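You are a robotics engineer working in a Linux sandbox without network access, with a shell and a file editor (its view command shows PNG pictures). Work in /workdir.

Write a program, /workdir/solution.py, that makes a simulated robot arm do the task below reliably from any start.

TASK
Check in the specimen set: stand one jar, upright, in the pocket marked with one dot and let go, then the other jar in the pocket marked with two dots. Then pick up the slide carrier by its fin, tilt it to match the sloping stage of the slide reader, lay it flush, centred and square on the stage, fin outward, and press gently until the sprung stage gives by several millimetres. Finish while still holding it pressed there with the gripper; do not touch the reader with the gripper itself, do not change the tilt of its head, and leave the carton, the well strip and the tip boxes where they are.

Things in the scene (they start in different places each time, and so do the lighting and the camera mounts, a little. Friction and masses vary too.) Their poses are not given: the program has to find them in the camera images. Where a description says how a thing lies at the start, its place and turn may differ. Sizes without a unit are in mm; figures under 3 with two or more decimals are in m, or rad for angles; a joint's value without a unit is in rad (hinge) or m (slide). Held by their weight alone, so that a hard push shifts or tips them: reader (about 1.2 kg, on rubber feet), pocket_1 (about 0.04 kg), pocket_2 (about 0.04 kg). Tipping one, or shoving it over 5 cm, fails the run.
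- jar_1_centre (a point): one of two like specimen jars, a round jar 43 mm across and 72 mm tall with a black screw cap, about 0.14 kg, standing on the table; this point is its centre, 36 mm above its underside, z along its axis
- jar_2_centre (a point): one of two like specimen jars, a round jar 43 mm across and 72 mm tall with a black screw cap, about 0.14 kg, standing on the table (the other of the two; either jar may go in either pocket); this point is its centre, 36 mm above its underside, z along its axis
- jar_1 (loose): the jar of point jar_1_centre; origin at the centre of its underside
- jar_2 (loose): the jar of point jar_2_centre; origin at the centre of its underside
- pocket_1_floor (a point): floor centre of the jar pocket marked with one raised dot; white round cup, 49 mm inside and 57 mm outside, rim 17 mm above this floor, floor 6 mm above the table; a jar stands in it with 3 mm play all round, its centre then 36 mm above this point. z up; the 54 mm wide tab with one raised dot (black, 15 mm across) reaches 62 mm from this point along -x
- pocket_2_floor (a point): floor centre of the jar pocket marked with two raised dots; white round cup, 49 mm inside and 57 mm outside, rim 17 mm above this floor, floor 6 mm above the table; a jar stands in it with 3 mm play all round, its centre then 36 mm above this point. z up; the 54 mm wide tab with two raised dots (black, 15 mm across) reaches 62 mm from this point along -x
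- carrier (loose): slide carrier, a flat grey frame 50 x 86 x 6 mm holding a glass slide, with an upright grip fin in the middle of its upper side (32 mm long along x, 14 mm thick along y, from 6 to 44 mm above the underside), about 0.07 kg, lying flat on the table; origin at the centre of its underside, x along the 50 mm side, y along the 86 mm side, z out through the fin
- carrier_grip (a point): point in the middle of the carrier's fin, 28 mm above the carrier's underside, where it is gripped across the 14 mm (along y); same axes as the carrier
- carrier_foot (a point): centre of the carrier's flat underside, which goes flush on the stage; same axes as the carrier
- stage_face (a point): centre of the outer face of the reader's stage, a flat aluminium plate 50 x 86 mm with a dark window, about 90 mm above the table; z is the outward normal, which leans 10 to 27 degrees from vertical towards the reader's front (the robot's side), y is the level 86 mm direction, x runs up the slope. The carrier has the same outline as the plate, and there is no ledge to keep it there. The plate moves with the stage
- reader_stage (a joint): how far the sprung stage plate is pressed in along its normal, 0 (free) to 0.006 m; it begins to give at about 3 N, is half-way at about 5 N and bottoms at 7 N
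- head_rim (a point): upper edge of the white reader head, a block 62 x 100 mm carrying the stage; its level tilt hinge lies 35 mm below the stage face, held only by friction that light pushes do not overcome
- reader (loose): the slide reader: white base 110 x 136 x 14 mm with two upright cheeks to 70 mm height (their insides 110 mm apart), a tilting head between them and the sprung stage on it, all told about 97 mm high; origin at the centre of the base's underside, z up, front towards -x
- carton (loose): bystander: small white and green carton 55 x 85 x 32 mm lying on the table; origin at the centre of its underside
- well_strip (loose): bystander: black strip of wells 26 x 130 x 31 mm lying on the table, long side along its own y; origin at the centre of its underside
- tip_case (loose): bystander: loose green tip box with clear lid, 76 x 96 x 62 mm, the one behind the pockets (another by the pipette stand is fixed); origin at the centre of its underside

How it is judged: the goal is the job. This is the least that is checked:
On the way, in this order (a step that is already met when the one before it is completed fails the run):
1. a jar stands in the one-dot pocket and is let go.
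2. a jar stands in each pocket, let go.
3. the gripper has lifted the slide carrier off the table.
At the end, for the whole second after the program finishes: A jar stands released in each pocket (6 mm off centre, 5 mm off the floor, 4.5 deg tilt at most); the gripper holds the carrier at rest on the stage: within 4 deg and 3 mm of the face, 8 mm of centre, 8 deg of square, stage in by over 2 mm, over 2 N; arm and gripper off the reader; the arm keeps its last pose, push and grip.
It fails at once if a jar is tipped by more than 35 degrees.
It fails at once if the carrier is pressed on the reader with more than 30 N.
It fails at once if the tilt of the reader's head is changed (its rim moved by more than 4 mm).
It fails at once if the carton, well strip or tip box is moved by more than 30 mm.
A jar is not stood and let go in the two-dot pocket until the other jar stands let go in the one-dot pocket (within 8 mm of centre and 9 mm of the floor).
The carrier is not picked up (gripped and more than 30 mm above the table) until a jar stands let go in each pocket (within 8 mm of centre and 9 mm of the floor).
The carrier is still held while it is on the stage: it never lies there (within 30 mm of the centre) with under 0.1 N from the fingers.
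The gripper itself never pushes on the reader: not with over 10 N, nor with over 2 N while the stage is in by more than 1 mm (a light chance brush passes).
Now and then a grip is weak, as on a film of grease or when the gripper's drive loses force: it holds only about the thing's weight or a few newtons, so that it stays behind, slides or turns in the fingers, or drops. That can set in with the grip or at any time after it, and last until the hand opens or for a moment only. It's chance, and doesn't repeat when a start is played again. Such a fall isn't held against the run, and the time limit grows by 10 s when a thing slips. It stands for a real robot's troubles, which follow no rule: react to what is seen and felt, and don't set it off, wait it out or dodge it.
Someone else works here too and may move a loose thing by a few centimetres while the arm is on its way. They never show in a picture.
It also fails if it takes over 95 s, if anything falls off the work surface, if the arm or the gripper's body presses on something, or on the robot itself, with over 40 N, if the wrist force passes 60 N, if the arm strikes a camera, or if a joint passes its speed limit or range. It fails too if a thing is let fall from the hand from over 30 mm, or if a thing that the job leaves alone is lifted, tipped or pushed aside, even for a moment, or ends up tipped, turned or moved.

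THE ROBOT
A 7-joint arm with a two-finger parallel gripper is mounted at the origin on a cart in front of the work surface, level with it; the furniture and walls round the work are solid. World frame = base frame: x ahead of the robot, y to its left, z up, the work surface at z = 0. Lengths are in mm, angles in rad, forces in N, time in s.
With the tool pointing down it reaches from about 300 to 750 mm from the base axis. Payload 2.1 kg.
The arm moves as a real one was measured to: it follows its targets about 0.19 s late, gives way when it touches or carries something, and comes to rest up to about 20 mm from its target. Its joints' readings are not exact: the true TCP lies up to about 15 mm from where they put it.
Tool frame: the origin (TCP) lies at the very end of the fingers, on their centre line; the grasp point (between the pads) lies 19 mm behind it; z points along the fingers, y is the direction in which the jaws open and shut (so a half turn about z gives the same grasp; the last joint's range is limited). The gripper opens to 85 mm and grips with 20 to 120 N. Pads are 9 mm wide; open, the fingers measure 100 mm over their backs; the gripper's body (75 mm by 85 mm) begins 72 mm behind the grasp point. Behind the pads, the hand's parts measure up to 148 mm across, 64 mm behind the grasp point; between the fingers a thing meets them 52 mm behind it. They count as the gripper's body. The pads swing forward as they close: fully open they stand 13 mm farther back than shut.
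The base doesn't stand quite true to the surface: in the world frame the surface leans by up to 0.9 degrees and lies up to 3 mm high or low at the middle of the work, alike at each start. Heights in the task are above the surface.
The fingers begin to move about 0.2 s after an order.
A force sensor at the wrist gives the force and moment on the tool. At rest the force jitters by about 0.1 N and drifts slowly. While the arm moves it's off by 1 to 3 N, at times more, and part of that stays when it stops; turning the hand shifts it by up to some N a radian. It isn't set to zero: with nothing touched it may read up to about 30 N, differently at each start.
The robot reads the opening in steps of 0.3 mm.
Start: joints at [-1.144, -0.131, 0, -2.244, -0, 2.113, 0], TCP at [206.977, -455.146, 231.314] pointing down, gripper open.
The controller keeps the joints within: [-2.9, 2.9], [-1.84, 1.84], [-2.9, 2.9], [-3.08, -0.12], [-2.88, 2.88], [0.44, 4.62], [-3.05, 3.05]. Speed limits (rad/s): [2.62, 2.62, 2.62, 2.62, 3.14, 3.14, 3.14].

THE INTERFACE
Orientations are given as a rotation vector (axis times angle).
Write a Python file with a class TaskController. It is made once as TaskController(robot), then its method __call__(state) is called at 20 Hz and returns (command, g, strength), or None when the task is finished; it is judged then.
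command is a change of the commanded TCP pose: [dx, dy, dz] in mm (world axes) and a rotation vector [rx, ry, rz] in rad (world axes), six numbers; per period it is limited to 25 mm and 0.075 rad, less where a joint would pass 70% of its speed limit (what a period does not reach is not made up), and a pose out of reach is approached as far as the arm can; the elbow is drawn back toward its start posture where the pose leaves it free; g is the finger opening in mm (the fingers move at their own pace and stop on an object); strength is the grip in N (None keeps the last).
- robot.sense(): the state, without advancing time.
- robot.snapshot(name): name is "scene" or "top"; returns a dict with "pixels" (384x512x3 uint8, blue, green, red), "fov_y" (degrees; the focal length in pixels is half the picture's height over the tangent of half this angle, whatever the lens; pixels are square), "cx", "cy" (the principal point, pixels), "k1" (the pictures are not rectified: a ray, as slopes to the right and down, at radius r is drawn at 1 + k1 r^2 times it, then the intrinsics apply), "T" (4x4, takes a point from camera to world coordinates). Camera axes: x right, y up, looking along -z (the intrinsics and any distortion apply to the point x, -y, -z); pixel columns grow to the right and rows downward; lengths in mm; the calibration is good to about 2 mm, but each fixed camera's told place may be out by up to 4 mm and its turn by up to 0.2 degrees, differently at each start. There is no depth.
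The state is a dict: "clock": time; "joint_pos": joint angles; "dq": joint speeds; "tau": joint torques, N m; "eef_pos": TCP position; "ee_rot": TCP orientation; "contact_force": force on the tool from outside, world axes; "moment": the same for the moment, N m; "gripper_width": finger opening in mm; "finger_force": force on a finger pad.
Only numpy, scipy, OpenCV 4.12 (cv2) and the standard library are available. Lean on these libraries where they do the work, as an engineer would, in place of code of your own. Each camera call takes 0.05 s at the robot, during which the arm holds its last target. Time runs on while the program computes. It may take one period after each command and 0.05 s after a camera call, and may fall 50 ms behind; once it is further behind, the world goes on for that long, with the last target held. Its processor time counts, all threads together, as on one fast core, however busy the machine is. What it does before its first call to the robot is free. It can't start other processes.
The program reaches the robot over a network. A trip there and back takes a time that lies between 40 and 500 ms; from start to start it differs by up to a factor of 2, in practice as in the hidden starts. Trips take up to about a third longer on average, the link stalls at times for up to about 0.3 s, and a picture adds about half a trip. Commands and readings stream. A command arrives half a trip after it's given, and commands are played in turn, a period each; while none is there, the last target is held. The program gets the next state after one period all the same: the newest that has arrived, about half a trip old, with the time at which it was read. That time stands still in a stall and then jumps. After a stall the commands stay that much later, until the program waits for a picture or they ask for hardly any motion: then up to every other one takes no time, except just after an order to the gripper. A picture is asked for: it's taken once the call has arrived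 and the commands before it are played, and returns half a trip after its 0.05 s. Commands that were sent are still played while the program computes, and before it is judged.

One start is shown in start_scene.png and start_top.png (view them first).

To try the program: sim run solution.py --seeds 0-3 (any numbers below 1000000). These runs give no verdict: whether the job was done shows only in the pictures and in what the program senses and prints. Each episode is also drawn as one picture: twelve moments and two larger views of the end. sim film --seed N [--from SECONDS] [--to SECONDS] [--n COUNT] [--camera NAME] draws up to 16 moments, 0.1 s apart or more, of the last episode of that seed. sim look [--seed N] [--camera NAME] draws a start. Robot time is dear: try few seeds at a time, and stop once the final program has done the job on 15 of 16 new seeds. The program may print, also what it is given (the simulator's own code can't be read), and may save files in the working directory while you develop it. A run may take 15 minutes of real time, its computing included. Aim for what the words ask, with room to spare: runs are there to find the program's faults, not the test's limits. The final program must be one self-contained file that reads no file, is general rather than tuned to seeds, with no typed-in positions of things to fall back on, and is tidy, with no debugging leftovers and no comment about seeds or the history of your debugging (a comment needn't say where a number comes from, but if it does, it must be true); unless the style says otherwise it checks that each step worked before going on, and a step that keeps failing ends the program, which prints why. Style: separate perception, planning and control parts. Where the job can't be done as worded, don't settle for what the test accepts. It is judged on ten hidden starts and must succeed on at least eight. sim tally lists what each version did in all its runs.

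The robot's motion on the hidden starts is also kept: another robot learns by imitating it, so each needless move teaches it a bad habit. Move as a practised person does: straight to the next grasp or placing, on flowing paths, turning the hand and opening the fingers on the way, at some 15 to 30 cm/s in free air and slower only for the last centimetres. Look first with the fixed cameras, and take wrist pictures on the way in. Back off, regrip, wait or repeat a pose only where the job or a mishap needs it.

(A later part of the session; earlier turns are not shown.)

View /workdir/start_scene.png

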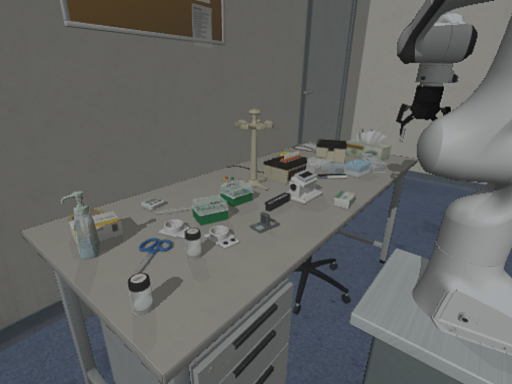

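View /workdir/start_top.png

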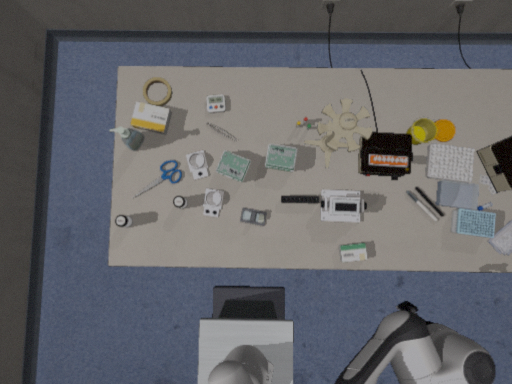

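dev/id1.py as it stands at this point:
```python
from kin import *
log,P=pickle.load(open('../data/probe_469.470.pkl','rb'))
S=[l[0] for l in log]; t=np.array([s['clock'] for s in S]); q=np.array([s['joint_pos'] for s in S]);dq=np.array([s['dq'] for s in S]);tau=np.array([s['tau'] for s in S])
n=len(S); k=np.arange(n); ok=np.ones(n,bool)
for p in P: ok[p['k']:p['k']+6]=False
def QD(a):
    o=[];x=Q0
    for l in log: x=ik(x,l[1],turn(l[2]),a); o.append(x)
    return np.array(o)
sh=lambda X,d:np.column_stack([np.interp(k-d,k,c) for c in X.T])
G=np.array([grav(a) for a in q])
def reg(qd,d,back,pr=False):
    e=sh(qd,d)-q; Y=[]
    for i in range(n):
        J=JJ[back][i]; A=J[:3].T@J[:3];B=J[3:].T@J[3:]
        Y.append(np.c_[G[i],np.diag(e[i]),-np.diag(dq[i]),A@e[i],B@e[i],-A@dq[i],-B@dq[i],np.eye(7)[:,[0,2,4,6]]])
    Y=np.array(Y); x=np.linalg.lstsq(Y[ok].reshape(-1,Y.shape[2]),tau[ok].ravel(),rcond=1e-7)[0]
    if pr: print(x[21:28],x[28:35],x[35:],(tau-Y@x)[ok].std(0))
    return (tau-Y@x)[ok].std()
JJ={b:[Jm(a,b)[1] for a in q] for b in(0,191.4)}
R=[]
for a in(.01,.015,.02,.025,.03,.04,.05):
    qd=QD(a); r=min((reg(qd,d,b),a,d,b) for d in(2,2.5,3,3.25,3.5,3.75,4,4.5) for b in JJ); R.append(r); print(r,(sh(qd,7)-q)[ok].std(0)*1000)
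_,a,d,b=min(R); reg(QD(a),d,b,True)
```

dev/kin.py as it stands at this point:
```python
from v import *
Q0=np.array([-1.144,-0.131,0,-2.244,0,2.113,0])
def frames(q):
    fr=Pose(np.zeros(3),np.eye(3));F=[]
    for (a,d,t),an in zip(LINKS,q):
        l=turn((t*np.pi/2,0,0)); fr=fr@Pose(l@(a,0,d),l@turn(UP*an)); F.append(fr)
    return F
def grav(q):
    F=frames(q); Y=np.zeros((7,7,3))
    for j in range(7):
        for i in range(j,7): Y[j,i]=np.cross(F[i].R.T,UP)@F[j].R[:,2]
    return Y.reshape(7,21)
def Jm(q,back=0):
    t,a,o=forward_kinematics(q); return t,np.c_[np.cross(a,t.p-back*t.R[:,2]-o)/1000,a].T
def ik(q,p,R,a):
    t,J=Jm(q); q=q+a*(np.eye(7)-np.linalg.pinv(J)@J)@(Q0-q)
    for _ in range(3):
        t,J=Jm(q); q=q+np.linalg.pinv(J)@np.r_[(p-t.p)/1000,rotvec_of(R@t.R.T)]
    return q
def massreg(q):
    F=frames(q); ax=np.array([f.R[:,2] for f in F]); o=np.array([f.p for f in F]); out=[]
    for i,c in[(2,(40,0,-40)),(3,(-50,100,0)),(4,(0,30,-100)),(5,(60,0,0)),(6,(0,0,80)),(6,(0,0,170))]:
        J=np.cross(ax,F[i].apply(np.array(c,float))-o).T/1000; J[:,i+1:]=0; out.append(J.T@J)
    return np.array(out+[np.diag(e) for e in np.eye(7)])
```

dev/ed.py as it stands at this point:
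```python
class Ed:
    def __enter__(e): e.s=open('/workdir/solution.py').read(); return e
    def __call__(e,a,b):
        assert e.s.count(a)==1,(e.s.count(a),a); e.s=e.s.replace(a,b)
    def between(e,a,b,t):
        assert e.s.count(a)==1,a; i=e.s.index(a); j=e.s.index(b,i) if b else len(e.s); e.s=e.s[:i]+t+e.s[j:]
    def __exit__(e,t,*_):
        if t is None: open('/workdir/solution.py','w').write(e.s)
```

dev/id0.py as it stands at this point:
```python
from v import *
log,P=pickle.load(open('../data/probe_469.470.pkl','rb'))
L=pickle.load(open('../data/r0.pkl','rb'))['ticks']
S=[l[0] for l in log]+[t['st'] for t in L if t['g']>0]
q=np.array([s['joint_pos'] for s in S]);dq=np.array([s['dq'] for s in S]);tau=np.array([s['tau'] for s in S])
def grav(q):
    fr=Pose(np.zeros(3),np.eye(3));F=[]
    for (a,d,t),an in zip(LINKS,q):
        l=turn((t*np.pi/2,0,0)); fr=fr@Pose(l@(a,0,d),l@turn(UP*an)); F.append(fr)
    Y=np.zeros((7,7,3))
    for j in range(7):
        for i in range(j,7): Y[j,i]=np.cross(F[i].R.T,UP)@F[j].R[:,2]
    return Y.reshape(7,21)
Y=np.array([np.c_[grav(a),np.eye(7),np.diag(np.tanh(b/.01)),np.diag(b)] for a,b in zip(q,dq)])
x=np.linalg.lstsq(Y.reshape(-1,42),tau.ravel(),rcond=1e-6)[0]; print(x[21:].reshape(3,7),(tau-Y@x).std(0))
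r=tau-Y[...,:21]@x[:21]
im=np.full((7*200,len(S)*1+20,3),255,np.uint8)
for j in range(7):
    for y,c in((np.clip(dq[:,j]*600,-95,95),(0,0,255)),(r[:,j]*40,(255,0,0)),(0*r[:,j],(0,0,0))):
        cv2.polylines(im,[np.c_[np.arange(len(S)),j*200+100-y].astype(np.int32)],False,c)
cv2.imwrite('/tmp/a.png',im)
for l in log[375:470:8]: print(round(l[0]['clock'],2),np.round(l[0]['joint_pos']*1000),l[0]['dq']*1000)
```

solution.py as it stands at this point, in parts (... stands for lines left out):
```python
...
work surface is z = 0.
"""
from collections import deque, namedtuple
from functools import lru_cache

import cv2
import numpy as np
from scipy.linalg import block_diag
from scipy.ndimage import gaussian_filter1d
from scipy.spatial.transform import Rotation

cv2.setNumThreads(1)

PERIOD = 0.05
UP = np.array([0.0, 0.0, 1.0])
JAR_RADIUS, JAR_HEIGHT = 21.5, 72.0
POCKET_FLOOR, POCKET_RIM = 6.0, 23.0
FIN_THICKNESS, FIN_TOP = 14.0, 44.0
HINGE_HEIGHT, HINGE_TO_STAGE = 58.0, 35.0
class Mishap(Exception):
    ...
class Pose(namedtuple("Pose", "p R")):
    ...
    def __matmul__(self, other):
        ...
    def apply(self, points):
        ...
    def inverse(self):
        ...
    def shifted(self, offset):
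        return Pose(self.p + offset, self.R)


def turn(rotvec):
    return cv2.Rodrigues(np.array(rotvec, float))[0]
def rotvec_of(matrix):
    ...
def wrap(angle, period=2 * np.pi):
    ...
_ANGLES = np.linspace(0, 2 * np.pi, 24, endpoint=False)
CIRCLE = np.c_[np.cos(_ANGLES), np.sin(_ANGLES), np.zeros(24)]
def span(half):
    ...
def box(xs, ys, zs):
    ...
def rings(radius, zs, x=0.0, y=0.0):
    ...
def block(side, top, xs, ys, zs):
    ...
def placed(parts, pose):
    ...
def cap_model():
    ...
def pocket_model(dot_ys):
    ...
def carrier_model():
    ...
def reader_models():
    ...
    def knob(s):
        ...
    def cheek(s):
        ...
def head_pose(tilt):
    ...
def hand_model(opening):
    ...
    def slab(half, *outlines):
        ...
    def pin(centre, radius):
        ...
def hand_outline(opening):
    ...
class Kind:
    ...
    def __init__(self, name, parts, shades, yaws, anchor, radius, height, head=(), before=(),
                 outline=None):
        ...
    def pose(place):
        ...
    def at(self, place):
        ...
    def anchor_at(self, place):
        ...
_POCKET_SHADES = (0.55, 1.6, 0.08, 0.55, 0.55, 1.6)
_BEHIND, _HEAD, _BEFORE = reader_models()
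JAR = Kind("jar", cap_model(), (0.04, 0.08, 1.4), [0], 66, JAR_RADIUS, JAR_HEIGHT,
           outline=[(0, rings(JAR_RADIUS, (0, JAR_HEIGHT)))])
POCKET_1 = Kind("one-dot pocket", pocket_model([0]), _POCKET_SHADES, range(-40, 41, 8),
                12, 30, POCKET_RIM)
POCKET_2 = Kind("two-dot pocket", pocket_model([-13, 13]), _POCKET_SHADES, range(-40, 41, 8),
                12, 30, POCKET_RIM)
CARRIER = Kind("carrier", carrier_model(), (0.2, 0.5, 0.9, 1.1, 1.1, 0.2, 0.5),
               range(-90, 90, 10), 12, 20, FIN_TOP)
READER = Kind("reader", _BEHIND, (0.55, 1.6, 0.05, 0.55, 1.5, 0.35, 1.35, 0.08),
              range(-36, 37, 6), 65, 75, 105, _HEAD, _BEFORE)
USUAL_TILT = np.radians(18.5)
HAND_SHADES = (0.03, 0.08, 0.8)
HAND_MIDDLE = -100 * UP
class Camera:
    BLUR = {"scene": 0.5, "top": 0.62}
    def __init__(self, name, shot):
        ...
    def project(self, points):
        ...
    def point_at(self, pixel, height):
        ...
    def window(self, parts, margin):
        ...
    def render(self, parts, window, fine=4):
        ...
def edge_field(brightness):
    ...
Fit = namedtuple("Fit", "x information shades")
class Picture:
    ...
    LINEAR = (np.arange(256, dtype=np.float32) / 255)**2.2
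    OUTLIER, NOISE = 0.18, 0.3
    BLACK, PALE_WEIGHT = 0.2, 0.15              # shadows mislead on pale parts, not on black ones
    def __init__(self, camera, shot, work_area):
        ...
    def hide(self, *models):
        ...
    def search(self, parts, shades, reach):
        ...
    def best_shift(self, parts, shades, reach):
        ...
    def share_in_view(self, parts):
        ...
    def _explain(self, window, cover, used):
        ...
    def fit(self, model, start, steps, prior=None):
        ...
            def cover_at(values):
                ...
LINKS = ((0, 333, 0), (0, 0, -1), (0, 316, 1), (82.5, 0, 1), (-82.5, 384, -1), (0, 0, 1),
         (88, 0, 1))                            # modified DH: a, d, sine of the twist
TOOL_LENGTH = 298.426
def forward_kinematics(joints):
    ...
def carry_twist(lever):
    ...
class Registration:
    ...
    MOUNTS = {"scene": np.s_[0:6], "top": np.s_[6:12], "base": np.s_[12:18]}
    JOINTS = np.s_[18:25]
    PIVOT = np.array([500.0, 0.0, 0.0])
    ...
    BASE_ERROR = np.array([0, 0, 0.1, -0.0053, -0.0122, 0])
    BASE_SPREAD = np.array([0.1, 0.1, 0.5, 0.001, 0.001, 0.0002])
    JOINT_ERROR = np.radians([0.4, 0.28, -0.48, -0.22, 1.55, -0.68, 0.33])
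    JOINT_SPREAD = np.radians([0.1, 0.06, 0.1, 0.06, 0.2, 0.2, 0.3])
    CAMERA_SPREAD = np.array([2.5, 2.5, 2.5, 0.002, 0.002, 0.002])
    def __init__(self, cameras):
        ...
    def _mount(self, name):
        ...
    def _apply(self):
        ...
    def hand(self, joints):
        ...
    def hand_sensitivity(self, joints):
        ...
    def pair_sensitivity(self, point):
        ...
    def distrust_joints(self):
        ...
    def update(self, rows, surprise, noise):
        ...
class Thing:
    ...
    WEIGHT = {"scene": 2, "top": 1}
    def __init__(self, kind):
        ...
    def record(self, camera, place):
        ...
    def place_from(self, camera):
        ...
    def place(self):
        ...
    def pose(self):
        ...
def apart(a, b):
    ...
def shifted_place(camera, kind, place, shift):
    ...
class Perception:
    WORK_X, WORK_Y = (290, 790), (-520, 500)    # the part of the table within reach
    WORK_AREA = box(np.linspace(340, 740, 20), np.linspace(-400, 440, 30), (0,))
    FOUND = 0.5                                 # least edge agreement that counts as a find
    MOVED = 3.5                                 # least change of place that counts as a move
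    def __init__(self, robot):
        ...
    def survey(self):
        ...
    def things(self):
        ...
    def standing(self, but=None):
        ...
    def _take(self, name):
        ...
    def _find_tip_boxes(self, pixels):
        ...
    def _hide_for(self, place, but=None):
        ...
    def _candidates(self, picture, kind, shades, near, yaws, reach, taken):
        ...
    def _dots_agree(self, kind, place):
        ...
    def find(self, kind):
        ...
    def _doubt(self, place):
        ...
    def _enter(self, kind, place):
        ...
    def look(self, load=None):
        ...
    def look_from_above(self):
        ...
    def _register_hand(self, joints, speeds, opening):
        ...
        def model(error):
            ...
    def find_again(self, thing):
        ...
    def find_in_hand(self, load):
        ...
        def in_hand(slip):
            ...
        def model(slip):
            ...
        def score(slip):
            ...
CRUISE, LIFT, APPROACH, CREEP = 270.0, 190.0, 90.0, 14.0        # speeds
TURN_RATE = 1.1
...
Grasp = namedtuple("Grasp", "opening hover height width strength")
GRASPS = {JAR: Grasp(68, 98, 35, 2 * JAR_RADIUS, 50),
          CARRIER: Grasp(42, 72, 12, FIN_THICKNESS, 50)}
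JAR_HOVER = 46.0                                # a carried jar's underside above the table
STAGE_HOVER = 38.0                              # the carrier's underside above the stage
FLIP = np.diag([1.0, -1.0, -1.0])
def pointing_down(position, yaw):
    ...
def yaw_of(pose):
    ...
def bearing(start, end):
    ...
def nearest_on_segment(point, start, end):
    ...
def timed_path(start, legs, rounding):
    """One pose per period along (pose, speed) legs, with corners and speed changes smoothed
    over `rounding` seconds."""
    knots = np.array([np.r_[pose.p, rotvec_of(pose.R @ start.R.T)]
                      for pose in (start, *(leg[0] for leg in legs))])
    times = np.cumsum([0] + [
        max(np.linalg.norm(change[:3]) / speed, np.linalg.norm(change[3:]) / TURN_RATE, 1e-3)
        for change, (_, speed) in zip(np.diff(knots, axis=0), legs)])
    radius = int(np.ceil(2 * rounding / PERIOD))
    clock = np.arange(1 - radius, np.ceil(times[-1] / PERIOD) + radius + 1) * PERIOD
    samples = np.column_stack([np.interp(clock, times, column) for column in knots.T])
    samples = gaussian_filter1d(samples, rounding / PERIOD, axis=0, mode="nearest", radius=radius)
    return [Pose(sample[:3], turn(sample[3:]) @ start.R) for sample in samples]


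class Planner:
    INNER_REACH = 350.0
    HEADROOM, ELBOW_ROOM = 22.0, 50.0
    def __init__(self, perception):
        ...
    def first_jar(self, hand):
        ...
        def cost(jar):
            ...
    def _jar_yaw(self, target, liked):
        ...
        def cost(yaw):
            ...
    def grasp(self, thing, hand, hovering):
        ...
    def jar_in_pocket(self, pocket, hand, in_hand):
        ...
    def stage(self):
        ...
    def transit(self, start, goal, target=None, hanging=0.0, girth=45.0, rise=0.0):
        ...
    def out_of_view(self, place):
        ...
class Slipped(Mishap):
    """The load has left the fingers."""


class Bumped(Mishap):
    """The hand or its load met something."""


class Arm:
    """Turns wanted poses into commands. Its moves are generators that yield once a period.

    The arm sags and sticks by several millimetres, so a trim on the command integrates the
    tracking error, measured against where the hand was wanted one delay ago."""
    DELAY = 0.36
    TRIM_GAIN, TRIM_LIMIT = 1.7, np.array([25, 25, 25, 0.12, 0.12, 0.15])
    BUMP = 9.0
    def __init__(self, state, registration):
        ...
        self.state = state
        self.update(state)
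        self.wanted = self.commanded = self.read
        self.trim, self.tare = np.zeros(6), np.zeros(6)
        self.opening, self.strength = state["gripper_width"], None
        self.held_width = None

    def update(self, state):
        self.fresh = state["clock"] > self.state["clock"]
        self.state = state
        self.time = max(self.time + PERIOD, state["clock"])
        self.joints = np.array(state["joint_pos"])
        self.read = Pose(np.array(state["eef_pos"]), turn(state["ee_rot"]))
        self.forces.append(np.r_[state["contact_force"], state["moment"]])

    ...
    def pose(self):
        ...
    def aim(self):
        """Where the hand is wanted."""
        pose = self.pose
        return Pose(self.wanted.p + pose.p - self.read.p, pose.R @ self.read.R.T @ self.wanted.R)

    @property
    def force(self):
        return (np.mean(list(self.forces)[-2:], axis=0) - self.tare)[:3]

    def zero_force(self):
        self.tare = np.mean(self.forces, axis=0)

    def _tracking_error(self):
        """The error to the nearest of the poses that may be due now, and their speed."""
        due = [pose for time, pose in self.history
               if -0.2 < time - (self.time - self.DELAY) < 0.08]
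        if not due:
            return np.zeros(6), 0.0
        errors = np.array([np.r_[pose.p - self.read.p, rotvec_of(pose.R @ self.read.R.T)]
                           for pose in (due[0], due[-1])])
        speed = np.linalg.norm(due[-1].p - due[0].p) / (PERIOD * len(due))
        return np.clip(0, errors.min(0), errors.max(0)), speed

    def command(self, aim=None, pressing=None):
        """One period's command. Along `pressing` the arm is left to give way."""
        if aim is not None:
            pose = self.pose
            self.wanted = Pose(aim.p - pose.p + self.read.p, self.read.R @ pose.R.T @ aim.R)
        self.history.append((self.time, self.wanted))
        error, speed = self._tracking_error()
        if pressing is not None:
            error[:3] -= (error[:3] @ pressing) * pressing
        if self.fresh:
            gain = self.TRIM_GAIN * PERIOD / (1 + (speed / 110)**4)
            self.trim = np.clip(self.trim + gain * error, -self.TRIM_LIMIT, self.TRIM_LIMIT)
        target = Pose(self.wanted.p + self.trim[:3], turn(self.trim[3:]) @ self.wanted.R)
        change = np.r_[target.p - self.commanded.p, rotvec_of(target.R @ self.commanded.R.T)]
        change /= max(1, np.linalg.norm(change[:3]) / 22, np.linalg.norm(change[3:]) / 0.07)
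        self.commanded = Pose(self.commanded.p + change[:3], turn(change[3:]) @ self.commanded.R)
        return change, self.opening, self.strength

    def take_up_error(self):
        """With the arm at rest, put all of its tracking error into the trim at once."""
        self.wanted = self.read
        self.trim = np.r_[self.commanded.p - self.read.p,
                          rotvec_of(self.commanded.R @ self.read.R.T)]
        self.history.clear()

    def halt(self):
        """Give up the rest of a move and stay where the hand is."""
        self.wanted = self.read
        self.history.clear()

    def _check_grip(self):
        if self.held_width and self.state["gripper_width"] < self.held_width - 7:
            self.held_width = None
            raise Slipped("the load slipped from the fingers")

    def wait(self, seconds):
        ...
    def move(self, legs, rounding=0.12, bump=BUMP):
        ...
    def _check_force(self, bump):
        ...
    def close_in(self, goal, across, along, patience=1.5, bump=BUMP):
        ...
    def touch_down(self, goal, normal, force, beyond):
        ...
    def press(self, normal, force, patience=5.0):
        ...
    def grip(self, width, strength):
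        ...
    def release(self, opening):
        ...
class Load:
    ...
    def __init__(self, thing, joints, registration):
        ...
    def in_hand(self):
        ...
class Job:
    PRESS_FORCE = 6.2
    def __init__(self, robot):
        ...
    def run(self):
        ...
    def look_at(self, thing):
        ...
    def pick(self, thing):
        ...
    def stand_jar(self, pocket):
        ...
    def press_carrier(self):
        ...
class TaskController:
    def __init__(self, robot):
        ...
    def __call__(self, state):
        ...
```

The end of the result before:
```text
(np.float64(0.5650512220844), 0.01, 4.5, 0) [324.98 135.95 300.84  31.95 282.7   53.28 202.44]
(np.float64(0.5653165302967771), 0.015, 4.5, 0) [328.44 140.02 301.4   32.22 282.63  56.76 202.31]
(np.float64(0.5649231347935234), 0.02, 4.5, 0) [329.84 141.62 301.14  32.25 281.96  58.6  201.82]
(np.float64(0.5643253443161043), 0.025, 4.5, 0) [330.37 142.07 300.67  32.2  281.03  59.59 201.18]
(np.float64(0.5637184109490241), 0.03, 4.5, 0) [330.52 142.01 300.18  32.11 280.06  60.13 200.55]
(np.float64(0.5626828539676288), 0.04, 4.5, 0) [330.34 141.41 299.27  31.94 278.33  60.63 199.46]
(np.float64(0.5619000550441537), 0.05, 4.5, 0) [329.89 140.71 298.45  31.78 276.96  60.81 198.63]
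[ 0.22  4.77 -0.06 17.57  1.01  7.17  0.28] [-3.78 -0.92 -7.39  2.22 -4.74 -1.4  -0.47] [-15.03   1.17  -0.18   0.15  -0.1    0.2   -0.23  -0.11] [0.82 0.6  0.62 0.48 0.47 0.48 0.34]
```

```bash
cd /workdir/dev; export OMP_NUM_THREADS=1 OPENBLAS_NUM_THREADS=1; sed -i 's/@(Q0-q)$/@(WN*(Q0-q))/; s/^def frames/WN=np.array([0,0,1.,0,0,0,0])\ndef frames/' kin.py
python3 - <<'E'
s=open('id1.py').read(); s=s[:s.index('R=[]')]+'''
R=[]
for w in([0,0,1,0,0,0,0],[0,0,1,0,1,0,0],[0,1,1,1,1,1,0],[0,1,1,1,0,0,0]):
  WN[:]=w
  for a in(.01,.02,.03,.05,.1):
    e=(sh(QD(a),7)-q)[ok].std(0)*1000; print(w,a,e); R.append((e[2],a,w))
_,a,WN[:]=min(R); qd=QD(a)
r=sorted((reg(qd,d,b),d,b) for d in(2,2.5,3,3.25,3.5,3.75,4,4.5,5) for b in JJ); print(r[:5]); reg(qd,*r[0][1:],True)
'''
open('id1.py','w').write(s)
E
python3 id1.py
```

```text
[0, 0, 1, 0, 0, 0, 0] 0.01 [162.56  35.55 158.54  31.01  55.57  24.69  57.17]
[0, 0, 1, 0, 0, 0, 0] 0.02 [76.73 33.23 77.09 31.05 24.01 23.46 47.77]
[0, 0, 1, 0, 0, 0, 0] 0.03 [27.12 32.97 26.64 31.08 15.28 23.32 46.61]
[0, 0, 1, 0, 0, 0, 0] 0.05 [41.11 32.82 37.35 31.08 19.15 23.28 47.3 ]
[0, 0, 1, 0, 0, 0, 0] 0.1 [89.21 32.63 85.6  31.06 27.8  23.31 48.67]
[0, 0, 1, 0, 1, 0, 0] 0.01 [152.76  35.09 149.26  31.01  50.98  24.46  54.96]
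[0, 0, 1, 0, 1, 0, 0] 0.02 [63.11 33.21 63.01 31.06 21.55 23.45 46.6 ]
[0, 0, 1, 0, 1, 0, 0] 0.03 [19.59 32.98 16.49 31.09 16.66 23.35 46.09]
[0, 0, 1, 0, 1, 0, 0] 0.05 [50.97 32.83 47.31 31.09 22.5  23.36 47.11]
[0, 0, 1, 0, 1, 0, 0] 0.1 [96.91 32.62 93.35 31.08 30.81 23.47 48.45]
[0, 1, 1, 1, 1, 1, 0] 0.01 [153.3   35.05 150.21  31.02  50.55  24.43  55.03]
[0, 1, 1, 1, 1, 1, 0] 0.02 [63.2  33.19 63.6  31.07 21.34 23.45 46.91]
[0, 1, 1, 1, 1, 1, 0] 0.03 [18.28 32.96 16.36 31.08 16.43 23.34 46.44]
[0, 1, 1, 1, 1, 1, 0] 0.05 [49.58 32.81 46.13 31.08 22.09 23.34 47.41]
[0, 1, 1, 1, 1, 1, 0] 0.1 [95.59 32.61 92.04 31.07 30.21 23.43 48.62]
[0, 1, 1, 1, 0, 0, 0] 0.01 [161.39  35.43 157.76  31.01  54.46  24.63  56.83]
[0, 1, 1, 1, 0, 0, 0] 0.02 [74.35 33.22 74.96 31.06 23.38 23.47 47.77]
[0, 1, 1, 1, 0, 0, 0] 0.03 [25.28 32.95 25.21 31.08 15.41 23.32 46.81]
[0, 1, 1, 1, 0, 0, 0] 0.05 [42.36 32.8  38.95 31.08 19.64 23.28 47.56]
[0, 1, 1, 1, 0, 0, 0] 0.1 [89.96 32.62 86.44 31.06 28.04 23.31 48.84]
[(np.float64(0.4582062400965036), 2, 191.4), (np.float64(0.4582316626627324), 2.5, 191.4), (np.float64(0.46056764012279716), 3, 191.4), (np.float64(0.4621218132653804), 3.25, 191.4), (np.float64(0.46424708953188365), 3.5, 191.4)]
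[ 2.7  11.18  0.99  8.2  24.21 23.69  1.33] [-3.38  2.35 -5.68  0.37  3.36  5.06 -0.05] [77.01  2.91 23.99  0.68 -0.08  0.31  0.19 -0.26] [0.65 0.45 0.54 0.52 0.3  0.3  0.33]
```

```bash
cd /workdir/dev; export OMP_NUM_THREADS=1 OPENBLAS_NUM_THREADS=1
python3 - <<'E'
s=open('id1.py').read(); s=s[:s.index('R=[]')]+'''
from scipy.optimize import least_squares
Pc=np.array([l[1] for l in log]); from scipy.spatial.transform import Slerp
SL=Slerp(k,Rotation.from_rotvec([l[2] for l in log])); Pm=np.array([s['eef_pos'] for s in S]); Rm=Rotation.from_rotvec([s['ee_rot'] for s in S])
J0=np.array(JJ[0]); JF=np.array(JJ[191.4]); U,sv,Vt=np.linalg.svd(G.reshape(-1,21),full_matrices=False); Gr=G@Vt[sv>.5].T; g0=np.linalg.lstsq(Gr.reshape(n*7,-1),tau.ravel(),rcond=None)[0]
w=ok/(1+np.linalg.norm(dq,axis=1)/.3)
def res(x):
    Kq,Dq,Kx,Dx,d,b=np.exp(x[:7]),np.exp(x[7:14]),np.exp(x[14:16]).repeat(3),np.exp(x[16:18]).repeat(3),x[18],x[19]; J=J0+b*(JF-J0)
    K=np.diag(Kq)+np.einsum('nij,i,nik->njk',J,Kx,J); D=np.diag(Dq)+np.einsum('nij,i,nik->njk',J,Dx,J)
    e=(J0@np.linalg.solve(K,(tau-Gr@x[20:])[...,None]+D@dq[...,None]))[...,0]
    m=np.c_[(sh(Pc,d)-Pm)/1000,(SL(np.clip(k-d,0,n-1))*Rm.inv()).as_rotvec()]
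    return ((e-m)*([1000]*3+[200]*3)*w[:,None]).ravel()
x0=np.r_[np.log([40,30,50,25,35,25,10,4,6,5,5,3,2,1,400,15,37,2]),3.5,1,g0]
r=least_squares(res,x0,loss='soft_l1',f_scale=.3); x=r.x
print(np.exp(x[:7]),np.exp(x[7:14]),np.exp(x[14:18]),x[18:20],r.fun.reshape(-1,6).std(0))
tp=tau-Gr@x[20:]
for j in range(7):
    sl=(np.abs(dq).max(1)<.25)&(np.abs(np.gradient(dq,axis=0)).max(1)<.02)
    print(j,[(np.percentile(tp[m,j],[25,50,75]),m.sum()) for m in (sl&(dq[:,j]>.003),sl&(dq[:,j]<-.003)) if m.any()])
dd=np.gradient(dq,axis=0)/np.gradient(t)[:,None].clip(.02)
Y=np.array([np.c_[(massreg(a)@c).T,np.diag(b>0),np.diag(b<0),np.diag(b)] for a,b,c in zip(q,dq,dd)]); m=(np.abs(dq)>.005)&ok[:,None]
y=np.linalg.lstsq(Y[m],tp[m],rcond=None)[0]; print(y[:6],y[6:].reshape(4,7),(Y[m]@y-tp[m]).std())
'''
open('id2.py','w').write(s)
E
python3 id2.py
```

```text
[4.29e+00 2.53e+01 1.75e+01 2.43e+01 1.17e+01 2.75e+01 9.44e+46] [5.09e-17 6.19e+00 7.29e-31 6.10e+00 3.41e-30 1.82e+00 1.42e+46] [488.76   9.65  42.35   1.12] [5.23 0.32] [2.35 1.87 0.83 1.35 0.83 4.74]
0 [(array([0.5 , 0.51, 0.55]), np.int64(146)), (array([-1.06, -1.05, -1.04]), np.int64(159))]
1 [(array([-1.68, -1.65, -1.57]), np.int64(11))]
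2 [(array([1.43, 1.45, 1.49]), np.int64(159)), (array([-0.53, -0.11, -0.06]), np.int64(149))]
3 [(array([1.55, 1.59, 1.64]), np.int64(19)), (array([-0.25, -0.07, -0.03]), np.int64(24))]
4 [(array([1.2 , 1.21, 1.21]), np.int64(81)), (array([-0.37, -0.36, -0.34]), np.int64(27))]
5 [(array([0.69, 0.69, 0.7 ]), np.int64(26)), (array([-0.92, -0.91, -0.9 ]), np.int64(13))]
6 [(array([0.44, 0.44, 0.44]), np.int64(48)), (array([-0.44, -0.44, -0.43]), np.int64(87))]
[ 55.1    3.21 -13.65   7.48   4.34  -0.76] [[ 0.22 -2.86  0.23  0.19  0.4   0.07  0.04]
 [ 0.51 -1.01  1.05  1.58  1.18  0.68  0.44]
 [-1.05 -2.48 -0.42 -0.21 -0.39 -0.85 -0.44]
 [ 0.34  0.81 -0.25  0.45 -0.41  0.16  0.05]] 0.3126066256888477
```

```bash
cd /workdir/dev; export OMP_NUM_THREADS=1 OPENBLAS_NUM_THREADS=1
sed -i 's/^J0=np.array/G=np.concatenate([G,np.tile(np.eye(7),(n,1,1))],2); J0=np.array/' id2.py; python3 id2.py
```

```text
Traceback (most recent call last):
  File "/workdir/dev/id2.py", line 26, in <module>
    G=np.concatenate([G,np.tile(np.eye(7),(n,1,1))],2); J0=np.array(JJ[0]); JF=np.array(JJ[191.4]); U,sv,Vt=np.linalg.svd(G.reshape(-1,21),full_matrices=False); Gr=G@Vt[sv>.5].T; g0=np.linalg.lstsq(Gr.reshape(n*7,-1),tau.ravel(),rcond=None)[0]
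                                                                                                                          ~~~~~~~~~^^^^^^^
ValueError: cannot reshape array of size 150332 into shape (21)
```

```bash
cd /workdir/dev; export OMP_NUM_THREADS=1 OPENBLAS_NUM_THREADS=1
sed -i 's/G.reshape(-1,21)/G.reshape(-1,28)/' id2.py; python3 id2.py
```

```text
[34.24 34.71 58.46 21.2  36.09 28.28 13.37] [2.82 7.4  5.21 5.13 3.36 2.25 1.09] [400.75   8.99  37.     1.39] [5.07 0.92] [2.27 1.66 0.75 0.11 0.21 2.47]
0 [(array([-0.06, -0.04, -0.  ]), np.int64(146)), (array([-1.61, -1.6 , -1.59]), np.int64(159))]
1 [(array([-1.21, -1.15, -1.06]), np.int64(11))]
2 [(array([0.51, 0.54, 0.57]), np.int64(159)), (array([-0.72, -0.7 , -0.64]), np.int64(149))]
3 [(array([1.43, 1.48, 1.52]), np.int64(19)), (array([-0.37, -0.27, -0.25]), np.int64(24))]
4 [(array([1.29, 1.29, 1.29]), np.int64(81)), (array([-0.35, -0.34, -0.33]), np.int64(27))]
5 [(array([0.65, 0.66, 0.67]), np.int64(26)), (array([-0.83, -0.83, -0.83]), np.int64(13))]
6 [(array([1.76, 1.76, 1.76]), np.int64(48)), (array([0.88, 0.88, 0.88]), np.int64(87))]
[ 37.33  -2.29  -1.29 -11.04  24.74  -9.59] [[ 0.25 -1.47  0.18  0.13  0.41  0.11  0.04]
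 [-0.05 -0.81  0.53  1.41  1.19  0.66  1.75]
 [-1.6  -2.87 -0.64 -0.26 -0.43 -0.81  0.87]
 [ 0.35 -0.18  1.06  0.58 -0.97  0.33  0.05]] 0.13829368346713394
```

```bash
cd /workdir/dev; export OMP_NUM_THREADS=1 OPENBLAS_NUM_THREADS=1
cat > id3.py <<'E'
from kin import *
from scipy.optimize import least_squares
log,P=pickle.load(open('../data/probe_469.470.pkl','rb'))
R=[([l[0] for l in log],[(l[1],turn(l[2])) for l in log],[p['k'] for p in P])]
for i in(0,1):
    L=pickle.load(open('../data/r%d.pkl'%i,'rb')); R.append(([t['st'] for t in L['ticks']],[(t['cmd'][0]-L['ticks'][0]['st']['eef_pos']+forward_kinematics(Q0)[0].p,t['cmd'][1]@turn(L['ticks'][0]['st']['ee_rot']).T@forward_kinematics(Q0)[0].R) for t in L['ticks']],[s['k'] for s in L['shots']]))
def qds(C,a):
    o=[];x=Q0
    for p,Rm in C: x=ik(x,p,Rm,a); o.append(x)
    return np.array(o)
sh=lambda X,d:np.column_stack([np.interp(np.arange(len(X))-d,np.arange(len(X)),c) for c in X.T])
KQ=np.array([40,30,50,25,35,25,10.]);DQ=np.array([4,6,5,5,3,2,1.])
pre=[]
for S,C,ks in R:
    q=np.array([s['joint_pos'] for s in S]);dq=np.array([s['dq'] for s in S]);tau=np.array([s['tau'] for s in S])
    w=1/(1+(np.linalg.norm(dq,axis=1)/.15)**2)*np.array([s['finger_force']<1 for s in S])
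    pre.append((q,dq,tau,np.array([np.c_[grav(a),np.eye(7)] for a in q]),np.array([Jm(a,191.4)[1] for a in q]),w))
q,dq,tau,G,J,w=[np.concatenate(c) for c in zip(*pre)]
from functools import lru_cache
@lru_cache(None)
def allq(wn): WN[:]=wn; return [qds(C,.03) for _,C,_ in R]
def res(x,pr=False):
    e=np.concatenate([sh(a,x[7]) for a in allq(tuple(x[:7]))])-q
    K=np.diag(KQ)+np.einsum('nij,i,nik->njk',J,np.repeat([400*x[8],15*x[9]],3),J); D=np.diag(DQ)+np.einsum('nij,i,nik->njk',J,np.repeat([37,2.],3),J)
    pd=(K@e[...,None]-D@dq[...,None])[...,0]; y=((tau-pd)*w[:,None]).ravel(); A=(G*w[:,None,None]).reshape(-1,28); g=np.linalg.lstsq(A,y,rcond=1e-5)[0]
    if pr:
        tp=tau-G@g
        dd=np.gradient(dq,axis=0)*20
        for j in range(7):
            sl=(np.abs(dq).max(1)<.3)&(np.abs(dd).max(1)<.4)&(w>0)
            print(j,[(np.percentile(tp[m,j],[25,50,75]),m.sum()) for m in (sl&(dq[:,j]>.003),sl&(dq[:,j]<-.003)) if m.any()])
        Y=np.array([np.c_[(massreg(a)@c).T,np.diag(b>0),np.diag(b<0),np.diag(b)] for a,b,c in zip(q,dq,dd)]); m=(np.abs(dq)>.005)&((w>0)&(np.abs(dd).max(1)<3))[:,None]
        from scipy.optimize import lsq_linear
        z=lsq_linear(Y[m],tp[m],bounds=(np.r_[[0]*13,[-9]*14,[0]*7],99)).x; print(z[:6],z[6:].reshape(4,7),(Y[m]@z-tp[m]).std())
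    return y-A@g
r=least_squares(res,[0,1,1,1,1,1,0,5,1,1],loss='soft_l1',f_scale=.05,diff_step=None,max_nfev=12); print(r.x,r.fun.reshape(-1,7).std(0)); res(r.x,True)
E
time python3 id3.py
```

```text
[-0.    0.73  1.18  1.71  0.99  0.09 -0.02  4.66  0.68  0.23] [0.2  0.35 0.24 0.18 0.07 0.12 0.27]
0 [(array([0.59, 0.61, 0.64]), np.int64(281)), (array([-0.95, -0.94, -0.93]), np.int64(202))]
1 [(array([-0.56, -0.42, -0.31]), np.int64(65)), (array([-2.63, -2.55, -2.49]), np.int64(23))]
2 [(array([0.31, 0.32, 0.6 ]), np.int64(217)), (array([-0.96, -0.63, -0.44]), np.int64(282))]
3 [(array([1.  , 1.04, 1.26]), np.int64(53)), (array([-0.58, -0.54, -0.49]), np.int64(55))]
4 [(array([0.81, 0.82, 0.83]), np.int64(168)), (array([-0.61, -0.61, -0.58]), np.int64(38))]
5 [(array([0.64, 0.69, 0.71]), np.int64(132)), (array([-0.94, -0.93, -0.92]), np.int64(15))]
6 [(array([0.97, 0.97, 0.97]), np.int64(67)), (array([0.09, 0.09, 0.09]), np.int64(115))]
[4.15 0.   2.91 3.5  0.   0.  ] [[ 0.31  0.53  0.    0.08  0.08  0.01  0.04]
 [ 0.61 -0.28  0.51  1.12  0.81  0.61  0.96]
 [-0.94 -2.37 -0.72 -0.58 -0.59 -0.89  0.09]
 [ 0.37  0.22  0.    0.35  0.25  0.05  0.05]] 0.23182543873806188

real	2m24.542s
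user	2m24.116s
sys	0m0.355s
```

```bash
cd /workdir/dev; export OMP_NUM_THREADS=1 OPENBLAS_NUM_THREADS=1
python3 - <<'E'
s=open('id3.py').read()
s=s.replace("for i in(0,1):\n","""C=R[0][1]; o=[C[0]]
for a,b in zip(C,C[1:]):
    rv=rotvec_of(b[1]@a[1].T); f=1/max(1,np.linalg.norm(rv)/.075); o.append((o[-1][0]+(b[0]-a[0])*(f if sys.argv[1]=='1' else 1),turn(rv*f)@o[-1][1]))
C[:]=o
for i in(0,1):
""").replace("max_nfev=12","max_nfev=7")
open('id3.py','w').write(s)
E
python3 id3.py 0 >/tmp/i0 & python3 id3.py 1 > /tmp/i1; wait; cat /tmp/i0 /tmp/i1
```

```text
[-0.    1.01  1.23  1.    1.04  0.99 -0.02  5.    0.97  1.  ] [0.23 0.43 0.26 0.24 0.06 0.05 0.04]
0 [(array([0.65, 0.67, 0.7 ]), np.int64(281)), (array([-0.89, -0.88, -0.87]), np.int64(202))]
1 [(array([-1.16, -0.87, -0.76]), np.int64(65)), (array([-3.25, -3.15, -3.07]), np.int64(23))]
2 [(array([0.44, 0.45, 0.66]), np.int64(217)), (array([-0.83, -0.58, -0.47]), np.int64(282))]
3 [(array([1.33, 1.37, 1.51]), np.int64(53)), (array([-0.24, -0.21, -0.19]), np.int64(55))]
4 [(array([0.81, 0.81, 0.82]), np.int64(168)), (array([-0.6 , -0.59, -0.58]), np.int64(38))]
5 [(array([0.75, 0.82, 0.83]), np.int64(132)), (array([-0.82, -0.81, -0.8 ]), np.int64(15))]
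6 [(array([0.53, 0.53, 0.53]), np.int64(67)), (array([-0.35, -0.35, -0.34]), np.int64(115))]
[5.   0.   2.34 3.81 0.   0.  ] [[ 0.3   0.51  0.    0.1   0.06  0.01  0.04]
 [ 0.67 -0.72  0.6   1.4   0.81  0.75  0.52]
 [-0.88 -2.79 -0.67 -0.34 -0.59 -0.77 -0.35]
 [ 0.37  0.12  0.09  0.38  0.26  0.03  0.05]] 0.22025981954082954
[-0.    0.98  1.2   1.    1.01  1.   -0.03  4.94  0.52  0.92] [0.26 0.29 0.24 0.21 0.06 0.1  0.06]
0 [(array([0.02, 0.03, 0.06]), np.int64(281)), (array([-1.53, -1.52, -1.51]), np.int64(202))]
1 [(array([-0.47, -0.34, -0.15]), np.int64(65)), (array([-2.54, -2.52, -2.46]), np.int64(23))]
2 [(array([0.1 , 0.14, 0.45]), np.int64(217)), (array([-1.16, -0.73, -0.47]), np.int64(282))]
3 [(array([0.97, 1.04, 1.36]), np.int64(53)), (array([-0.45, -0.42, -0.33]), np.int64(55))]
4 [(array([0.78, 0.79, 0.8 ]), np.int64(168)), (array([-0.67, -0.67, -0.65]), np.int64(38))]
5 [(array([0.74, 0.76, 0.77]), np.int64(132)), (array([-0.86, -0.85, -0.84]), np.int64(15))]
6 [(array([0.45, 0.46, 0.46]), np.int64(67)), (array([-0.43, -0.42, -0.42]), np.int64(115))]
[10.49  0.    3.04  3.2   0.21  0.  ] [[ 0.28  0.16  0.    0.15  0.05  0.01  0.04]
 [ 0.03 -0.13  0.27  1.23  0.79  0.75  0.44]
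 [-1.52 -2.17 -0.85 -0.5  -0.67 -0.85 -0.43]
 [ 0.39  0.53  0.    0.41  0.    0.    0.05]] 0.2717000385687053
```

```bash
cd /workdir/dev; export OMP_NUM_THREADS=1 OPENBLAS_NUM_THREADS=1
cat > plant.py <<'E'
from kin import *
WN[:]=[0,1,1.22,1,1,1,0]
KQ=np.array([40,30,50,25,35,25,10.]);DQ=np.array([4,6,5,5,3,2,1.])
class Plant:
    def __init__(s,rng=None,delay=4):
        s.q=Q0.copy(); s.q[1]=-.124; s.qd=Q0.copy(); s.dq=np.zeros(7); s.c=forward_kinematics(Q0)[0]; s.t=0; s.buf=deque([Q0]*delay); s.load=0; s.prev=Q0
        s.fp=np.array([.67,-.85,.6,1.37,.81,.8,.53]); s.fn=np.array([-.88,-3.1,-.67,-.25,-.59,-.8,-.35]); s.m=np.array([5,0,2.34,3.81,0,0,.3,.5,.1,.1,.06,.03,.04])
        if rng is not None: b=rng.normal(0,1,7)*[.1,.3,.15,.2,.05,.05,.03]; s.fp+=b+rng.normal(0,.05,7); s.fn+=b+rng.normal(0,.05,7); s.m*=rng.uniform(.8,1.2)
    def state(s):
        t=forward_kinematics(s.q)[0]; return dict(clock=s.t,joint_pos=s.q.copy(),dq=s.dq.copy(),eef_pos=t.p,ee_rot=rotvec_of(t.R),contact_force=np.zeros(3),moment=np.zeros(3),gripper_width=85,finger_force=0)
    def step(s,c):
        if c is not None: s.c=Pose(s.c.p+c[:3],turn(c[3:])@s.c.R); s.qd=ik(s.qd,*s.c,.03)
        s.buf.append(s.qd); qd=s.buf.popleft(); J=Jm(s.q,191.4)[1]; M=np.tensordot(s.m,massreg(s.q),1); h=.005
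        K=np.diag(KQ)+J.T*np.repeat([400,15],3)@J; D=np.diag(DQ+[.37,.12,.1,.38,.26,.03,.05])+J.T*np.repeat([37,2],3)@J; A=M/h+D
        for i in range(10):
            b=M@s.dq/h+K@(s.prev+(qd-s.prev)*(i+1)/10-s.q)-J[2]*s.load; v=s.dq.copy()
            for _ in range(4):
                for j in range(7):
                    r=b[j]-A[j]@v+A[j,j]*v[j]; v[j]=(r-min(max(r,s.fn[j]),s.fp[j]))/A[j,j]
            s.dq=v; s.q=s.q+h*v
        s.prev=qd; s.t+=.05
if __name__=='__main__':
  L=pickle.load(open('../data/r0.pkl','rb'))['ticks']
  for dl in(2,3,4):
    P=Plant(delay=dl); pr=Pose(L[0]['st']['eef_pos'],turn(L[0]['st']['ee_rot'])); E=[]; tt=L[0]['t']
    for t in L:
        for _ in range(round((t['t']-tt)/.05)-1): P.step(None)
        tt=t['t']; E.append(np.r_[P.state()['eef_pos']-t['st']['eef_pos'],np.linalg.norm(t['st']['dq'])]); P.load=1.4*(t['st']['finger_force']>5)
        P.step(np.r_[t['cmd'][0]-pr.p,rotvec_of(t['cmd'][1]@pr.R.T)]); pr=Pose(*t['cmd'])
    E=np.array(E); print(dl,E[:,:3].std(0),E[E[:,3]<.25,:3].mean(0),E[E[:,3]<.25,:3].std(0))
E
python3 plant.py
python3 - <<'E'
from ed import *
with Ed() as r:
    r("from scipy.ndimage import gaussian_filter1d","from scipy.ndimage import convolve1d")
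    r("radius = int(np.ceil(2 * rounding / PERIOD))","radius = round(rounding / 2 / PERIOD) - 1")
    r('''    samples = gaussian_filter1d(samples, rounding / PERIOD, axis=0, mode="nearest", radius=radius)
''','''    kernel = np.hanning(2 * radius + 3)
    samples = convolve1d(samples, kernel / kernel.sum(), axis=0, mode="nearest")
''')
    r.between("class Arm:","    def update(self, state)",'''class ServoModel:
    """How far the arm's target has to lead the wanted pose to overcome joint friction, damping,
    inertia and the load's weight. The figures are fitted to recorded motion of this arm."""
    JOINT_STIFFNESS = np.diag([40, 30, 50, 25, 35, 25, 10.0])
    JOINT_DAMPING = np.diag([4, 6, 5, 5, 3, 2, 1.0])
    FLANGE_STIFFNESS, FLANGE_DAMPING = np.repeat([400, 15.0], 3), np.repeat([37, 2.0], 3)
    FRICTION = np.array([0.78, 1.1, 0.63, 0.82, 0.7, 0.8, 0.44])
    BIAS = np.array([-0.1, -2.0, -0.03, 0.56, 0.11, 0.0, 0.09])
    ROTOR_INERTIA = np.diag([0.3, 0.5, 0.1, 0.1, 0.06, 0.03, 0.04])
    POSTURE_PULL = np.array([0, 0.03, 0.037, 0.03, 0.03, 0.03, 0])
    FLANGE = -191.4 * UP
    SHARE, TURNOVER = 0.9, 0.0005               # of the friction; joint travel that reverses it

    def __init__(self, joints):
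        self.posture, self.joints = joints, joints
        self.speeds, self.sliding = np.zeros(7), np.zeros(7)

    def lead(self, wanted, nudge, weight):
        """Advance by a period. `nudge` is the feedback's wish for a small extra motion."""
        tcp, axes, origins = forward_kinematics(self.joints)

        def jacobian(point, joints=7):
            return np.c_[np.cross(axes, point - origins) / 1000, axes].T * (np.arange(7) < joints)

        metres = np.repeat([1e-3, 1], 3)
        at_tcp, at_flange = jacobian(tcp.p), jacobian(tcp.apply(self.FLANGE))
        inverse = np.linalg.pinv(at_tcp)
        pull = self.POSTURE_PULL * (self.posture - self.joints)
        step = pull + inverse @ (difference(wanted, tcp) * metres - at_tcp @ pull)
        speeds = step / PERIOD
        self.sliding = np.clip(self.sliding + (step + inverse @ (nudge * metres)) / self.TURNOVER,
                               -1, 1)
        lumps = (5.0, jacobian(origins[2], 3)), (2.0, jacobian(origins[4], 5)), (3.8, at_flange)
        inertia = self.ROTOR_INERTIA + sum(mass * rows[:3].T @ rows[:3] for mass, rows in lumps)
        stiffness = self.JOINT_STIFFNESS + at_flange.T * self.FLANGE_STIFFNESS @ at_flange
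        damping = self.JOINT_DAMPING + at_flange.T * self.FLANGE_DAMPING @ at_flange
        torque = self.BIAS + weight * at_tcp[2] + self.SHARE * (
            self.FRICTION * self.sliding + damping @ speeds
            + inertia @ (speeds - self.speeds) / PERIOD)
        self.joints, self.speeds = self.joints + step, speeds
        return at_tcp @ np.linalg.solve(stiffness, torque) / metres

    def stop_at(self, joints):
        self.joints, self.speeds = joints, np.zeros(7)


class Arm:
    """Turns wanted poses into commands. Its moves are generators that yield once a period.

    What the servo model leaves of the tracking error is integrated into a trim; the error is
    measured against where the hand was wanted one delay ago."""
    DELAY = 0.27
    TRIM_GAIN, TRIM_LIMIT = 1.5, np.array([20, 20, 20, 0.1, 0.1, 0.1])
    NUDGE = 3
    BUMP = 9.0

    def __init__(self, state, registration):
        self.registration = registration
        self.history = deque(maxlen=24)         # (time, wanted pose as the joints would read it)
        self.forces = deque(maxlen=4)
        self.time = state["clock"]
        self.state = state
        self.update(state)
        self.servo = ServoModel(self.joints)
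        self.wanted = self.read
        self.commanded = self.read.shifted(3.2 * UP)    # at the start it sags below its target
        self.trim, self.tare = np.zeros(6), np.zeros(6)
        self.opening, self.strength = state["gripper_width"], None
        self.held_width, self.weight = None, 0.0

''')
    r("def wrap(",'''def difference(pose, other):
    """The shift and the turn that lead from `other` to `pose`."""
    return np.r_[pose.p - other.p, rotvec_of(pose.R @ other.R.T)]


def wrap(''')
    r('''        return Pose(self.p + offset, self.R)
''','''        return Pose(self.p + offset, self.R)

    def moved(self, change):
        return Pose(self.p + change[:3], turn(change[3:]) @ self.R)
''')
    r.between("    def _tracking_error","    def _check_grip",'''    def _tracking_error(self):
        """The error to the nearest of the poses that may be due now, and their speed."""
        times = [time for time, _ in self.history]
        due = np.searchsorted(times, self.time - self.DELAY + np.array([-0.15, 0.1]))
        errors = np.array([difference(self.history[max(i - 1, 0)][1], self.read) for i in due])
        speed = np.linalg.norm(errors[1, :3] - errors[0, :3]) / 0.25
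        return np.clip(0, errors.min(0), errors.max(0)), speed

    def command(self, aim=None, pressing=None):
        """One period's command. Along `pressing` the arm is left to give way."""
        if aim is not None:
            self.wanted = aim.moved(difference(self.read, self.pose))
        self.history.append((self.time, self.wanted))
        error, speed = self._tracking_error()
        if pressing is not None:
            error[:3] -= (error[:3] @ pressing) * pressing
        nudge = error * self.fresh * self.TRIM_GAIN * PERIOD / (1 + (speed / 110)**4)
        self.trim = np.clip(self.trim + nudge, -self.TRIM_LIMIT, self.TRIM_LIMIT)
        lead = self.servo.lead(self.wanted, self.NUDGE * nudge, self.weight)
        change = difference(self.wanted.moved(lead + self.trim), self.commanded)
        change /= max(1, np.linalg.norm(change[:3]) / 23, np.linalg.norm(change[3:]) / 0.072)
        self.commanded = self.commanded.moved(change)
        return change, self.opening, self.strength

    def halt(self):
        """Give up the rest of a move and stay where the hand is."""
        self.wanted = self.read
        self.servo.stop_at(self.joints)
        self.history.clear()

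''')
    # the reading's offset is taken at the wanted joints, so that it is smooth and on time
    r("aim.moved(difference(self.read, self.pose))","aim.moved(-self._reading_error())")
    r.between('''        """Where the hand is wanted."""''',"    @property\n    def force",'''        """Where the hand is wanted."""
        return self.wanted.moved(self._reading_error())

    def _reading_error(self):
        joints = self.servo.joints
        return difference(self.registration.hand(joints), forward_kinematics(joints)[0])

''')
E
cat > tc.py <<'E'
from plant import *
import solution as S
from multiprocessing import Pool
def trial(a):
    seed,kw=a
    for k,v in kw.items(): setattr(Arm if hasattr(Arm,k) else ServoModel,k,v)
    rng=np.random.default_rng(seed); P=Plant(rng,int(rng.integers(3,5))); arm=Arm(P.state(),Registration({})); out=[]
    def run(g):
        for c in g: P.step(c[0]); arm.update(P.state())
    for k in range(4):
        xy=rng.uniform((380,150),(550,430)) if k%2==0 else rng.uniform((500,-80),(700,250)); y=rng.uniform(-.9,-.4); P.load=arm.weight=1.4*(k%2)
        g=lambda z:pointing_down((*xy,z),y); s=arm.aim
        run(arm.move([(Pose(np.r_[s.p[:2],max(s.p[2],120)],s.R),190),(g(120),270),(g(90),190)],.6)); run(arm.wait(.1))
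        for _ in range(3): P.step(None)
        v=np.linalg.norm(Jm(P.q)[1][:3]@P.dq)*1000
        for _ in range(3): P.step(None)
        arm.update(P.state()); e0=arm.pose.p-g(90).p; xy=xy+rng.normal(0,1.5,2)
        run(arm.move([(g(75),90),(g(45),60)],.4)); e1=arm.pose.p-g(45).p; run(arm.wait(.3)); e2=arm.pose.p-g(45).p; run(arm.wait(.7)); e3=arm.pose.p-g(45).p
        out.append([v,np.hypot(*e0[:2]),abs(e0[2]),np.hypot(*e1[:2]),np.hypot(*e2[:2]),abs(e2[2]),np.hypot(*e3[:2]),57*np.linalg.norm(difference(arm.pose,g(0))[3:])])
    return out
with Pool(4) as p:
  for kw in eval(sys.argv[1]):
    o=np.vstack(p.map(trial,[(i,{**dict(SHARE=.9,TURNOVER=.0005,TRIM_GAIN=1.5,NUDGE=3),**kw}) for i in range(8)])); print(kw,o.mean(0),o.max(0))
E
python3 tc.py "[{},dict(NUDGE=0),dict(NUDGE=1),dict(SHARE=1),dict(SHARE=.8),dict(TURNOVER=.002),dict(TURNOVER=.002,NUDGE=6),dict(TRIM_GAIN=2.5,NUDGE=1)]"
```

```text
2 [ 6.96 13.69  9.9 ] [-0.03  0.48 -1.19] [1.46 1.1  5.88]
3 [4.93 8.69 7.72] [-0.2   0.39 -1.23] [1.22 0.71 4.33]
4 [3.31 4.63 5.87] [-0.34  0.3  -1.17] [1.04 0.56 3.16]
{} [3.76 0.81 0.76 0.55 0.43 0.43 0.43 0.07] [10.7   1.8   2.05  1.63  1.52  1.52  1.48  0.24]
{'NUDGE': 0} [2.65 1.25 1.04 0.78 0.68 0.58 0.55 0.07] [10.87  2.85  2.26  1.74  1.71  1.49  1.71  0.25]
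{'NUDGE': 1} [2.71 0.97 1.08 0.62 0.53 0.53 0.37 0.07] [10.56  2.14  2.13  1.78  1.25  1.56  1.38  0.19]
{'SHARE': 1} [9.65 0.95 0.81 0.55 0.54 0.58 0.46 0.1 ] [17.05  2.31  2.15  1.85  1.27  1.64  2.12  0.5 ]
{'SHARE': 0.8} [2.62 1.13 0.81 0.53 0.45 0.49 0.37 0.08] [9.77 2.32 2.28 1.76 0.88 1.73 1.05 0.24]
{'TURNOVER': 0.002} [2.96 0.94 1.07 0.63 0.47 0.65 0.45 0.07] [14.88  2.09  2.37  1.32  1.18  1.9   1.46  0.17]
{'TURNOVER': 0.002, 'NUDGE': 6} [3.44 0.92 0.93 0.63 0.62 0.53 0.48 0.1 ] [13.38  1.95  2.4   1.31  2.47  1.93  2.06  0.48]
{'TRIM_GAIN': 2.5, 'NUDGE': 1} [3.41 0.87 1.02 0.67 0.56 0.6  0.63 0.08] [10.73  1.77  3.32  1.46  1.77  1.4   2.51  0.19]
```

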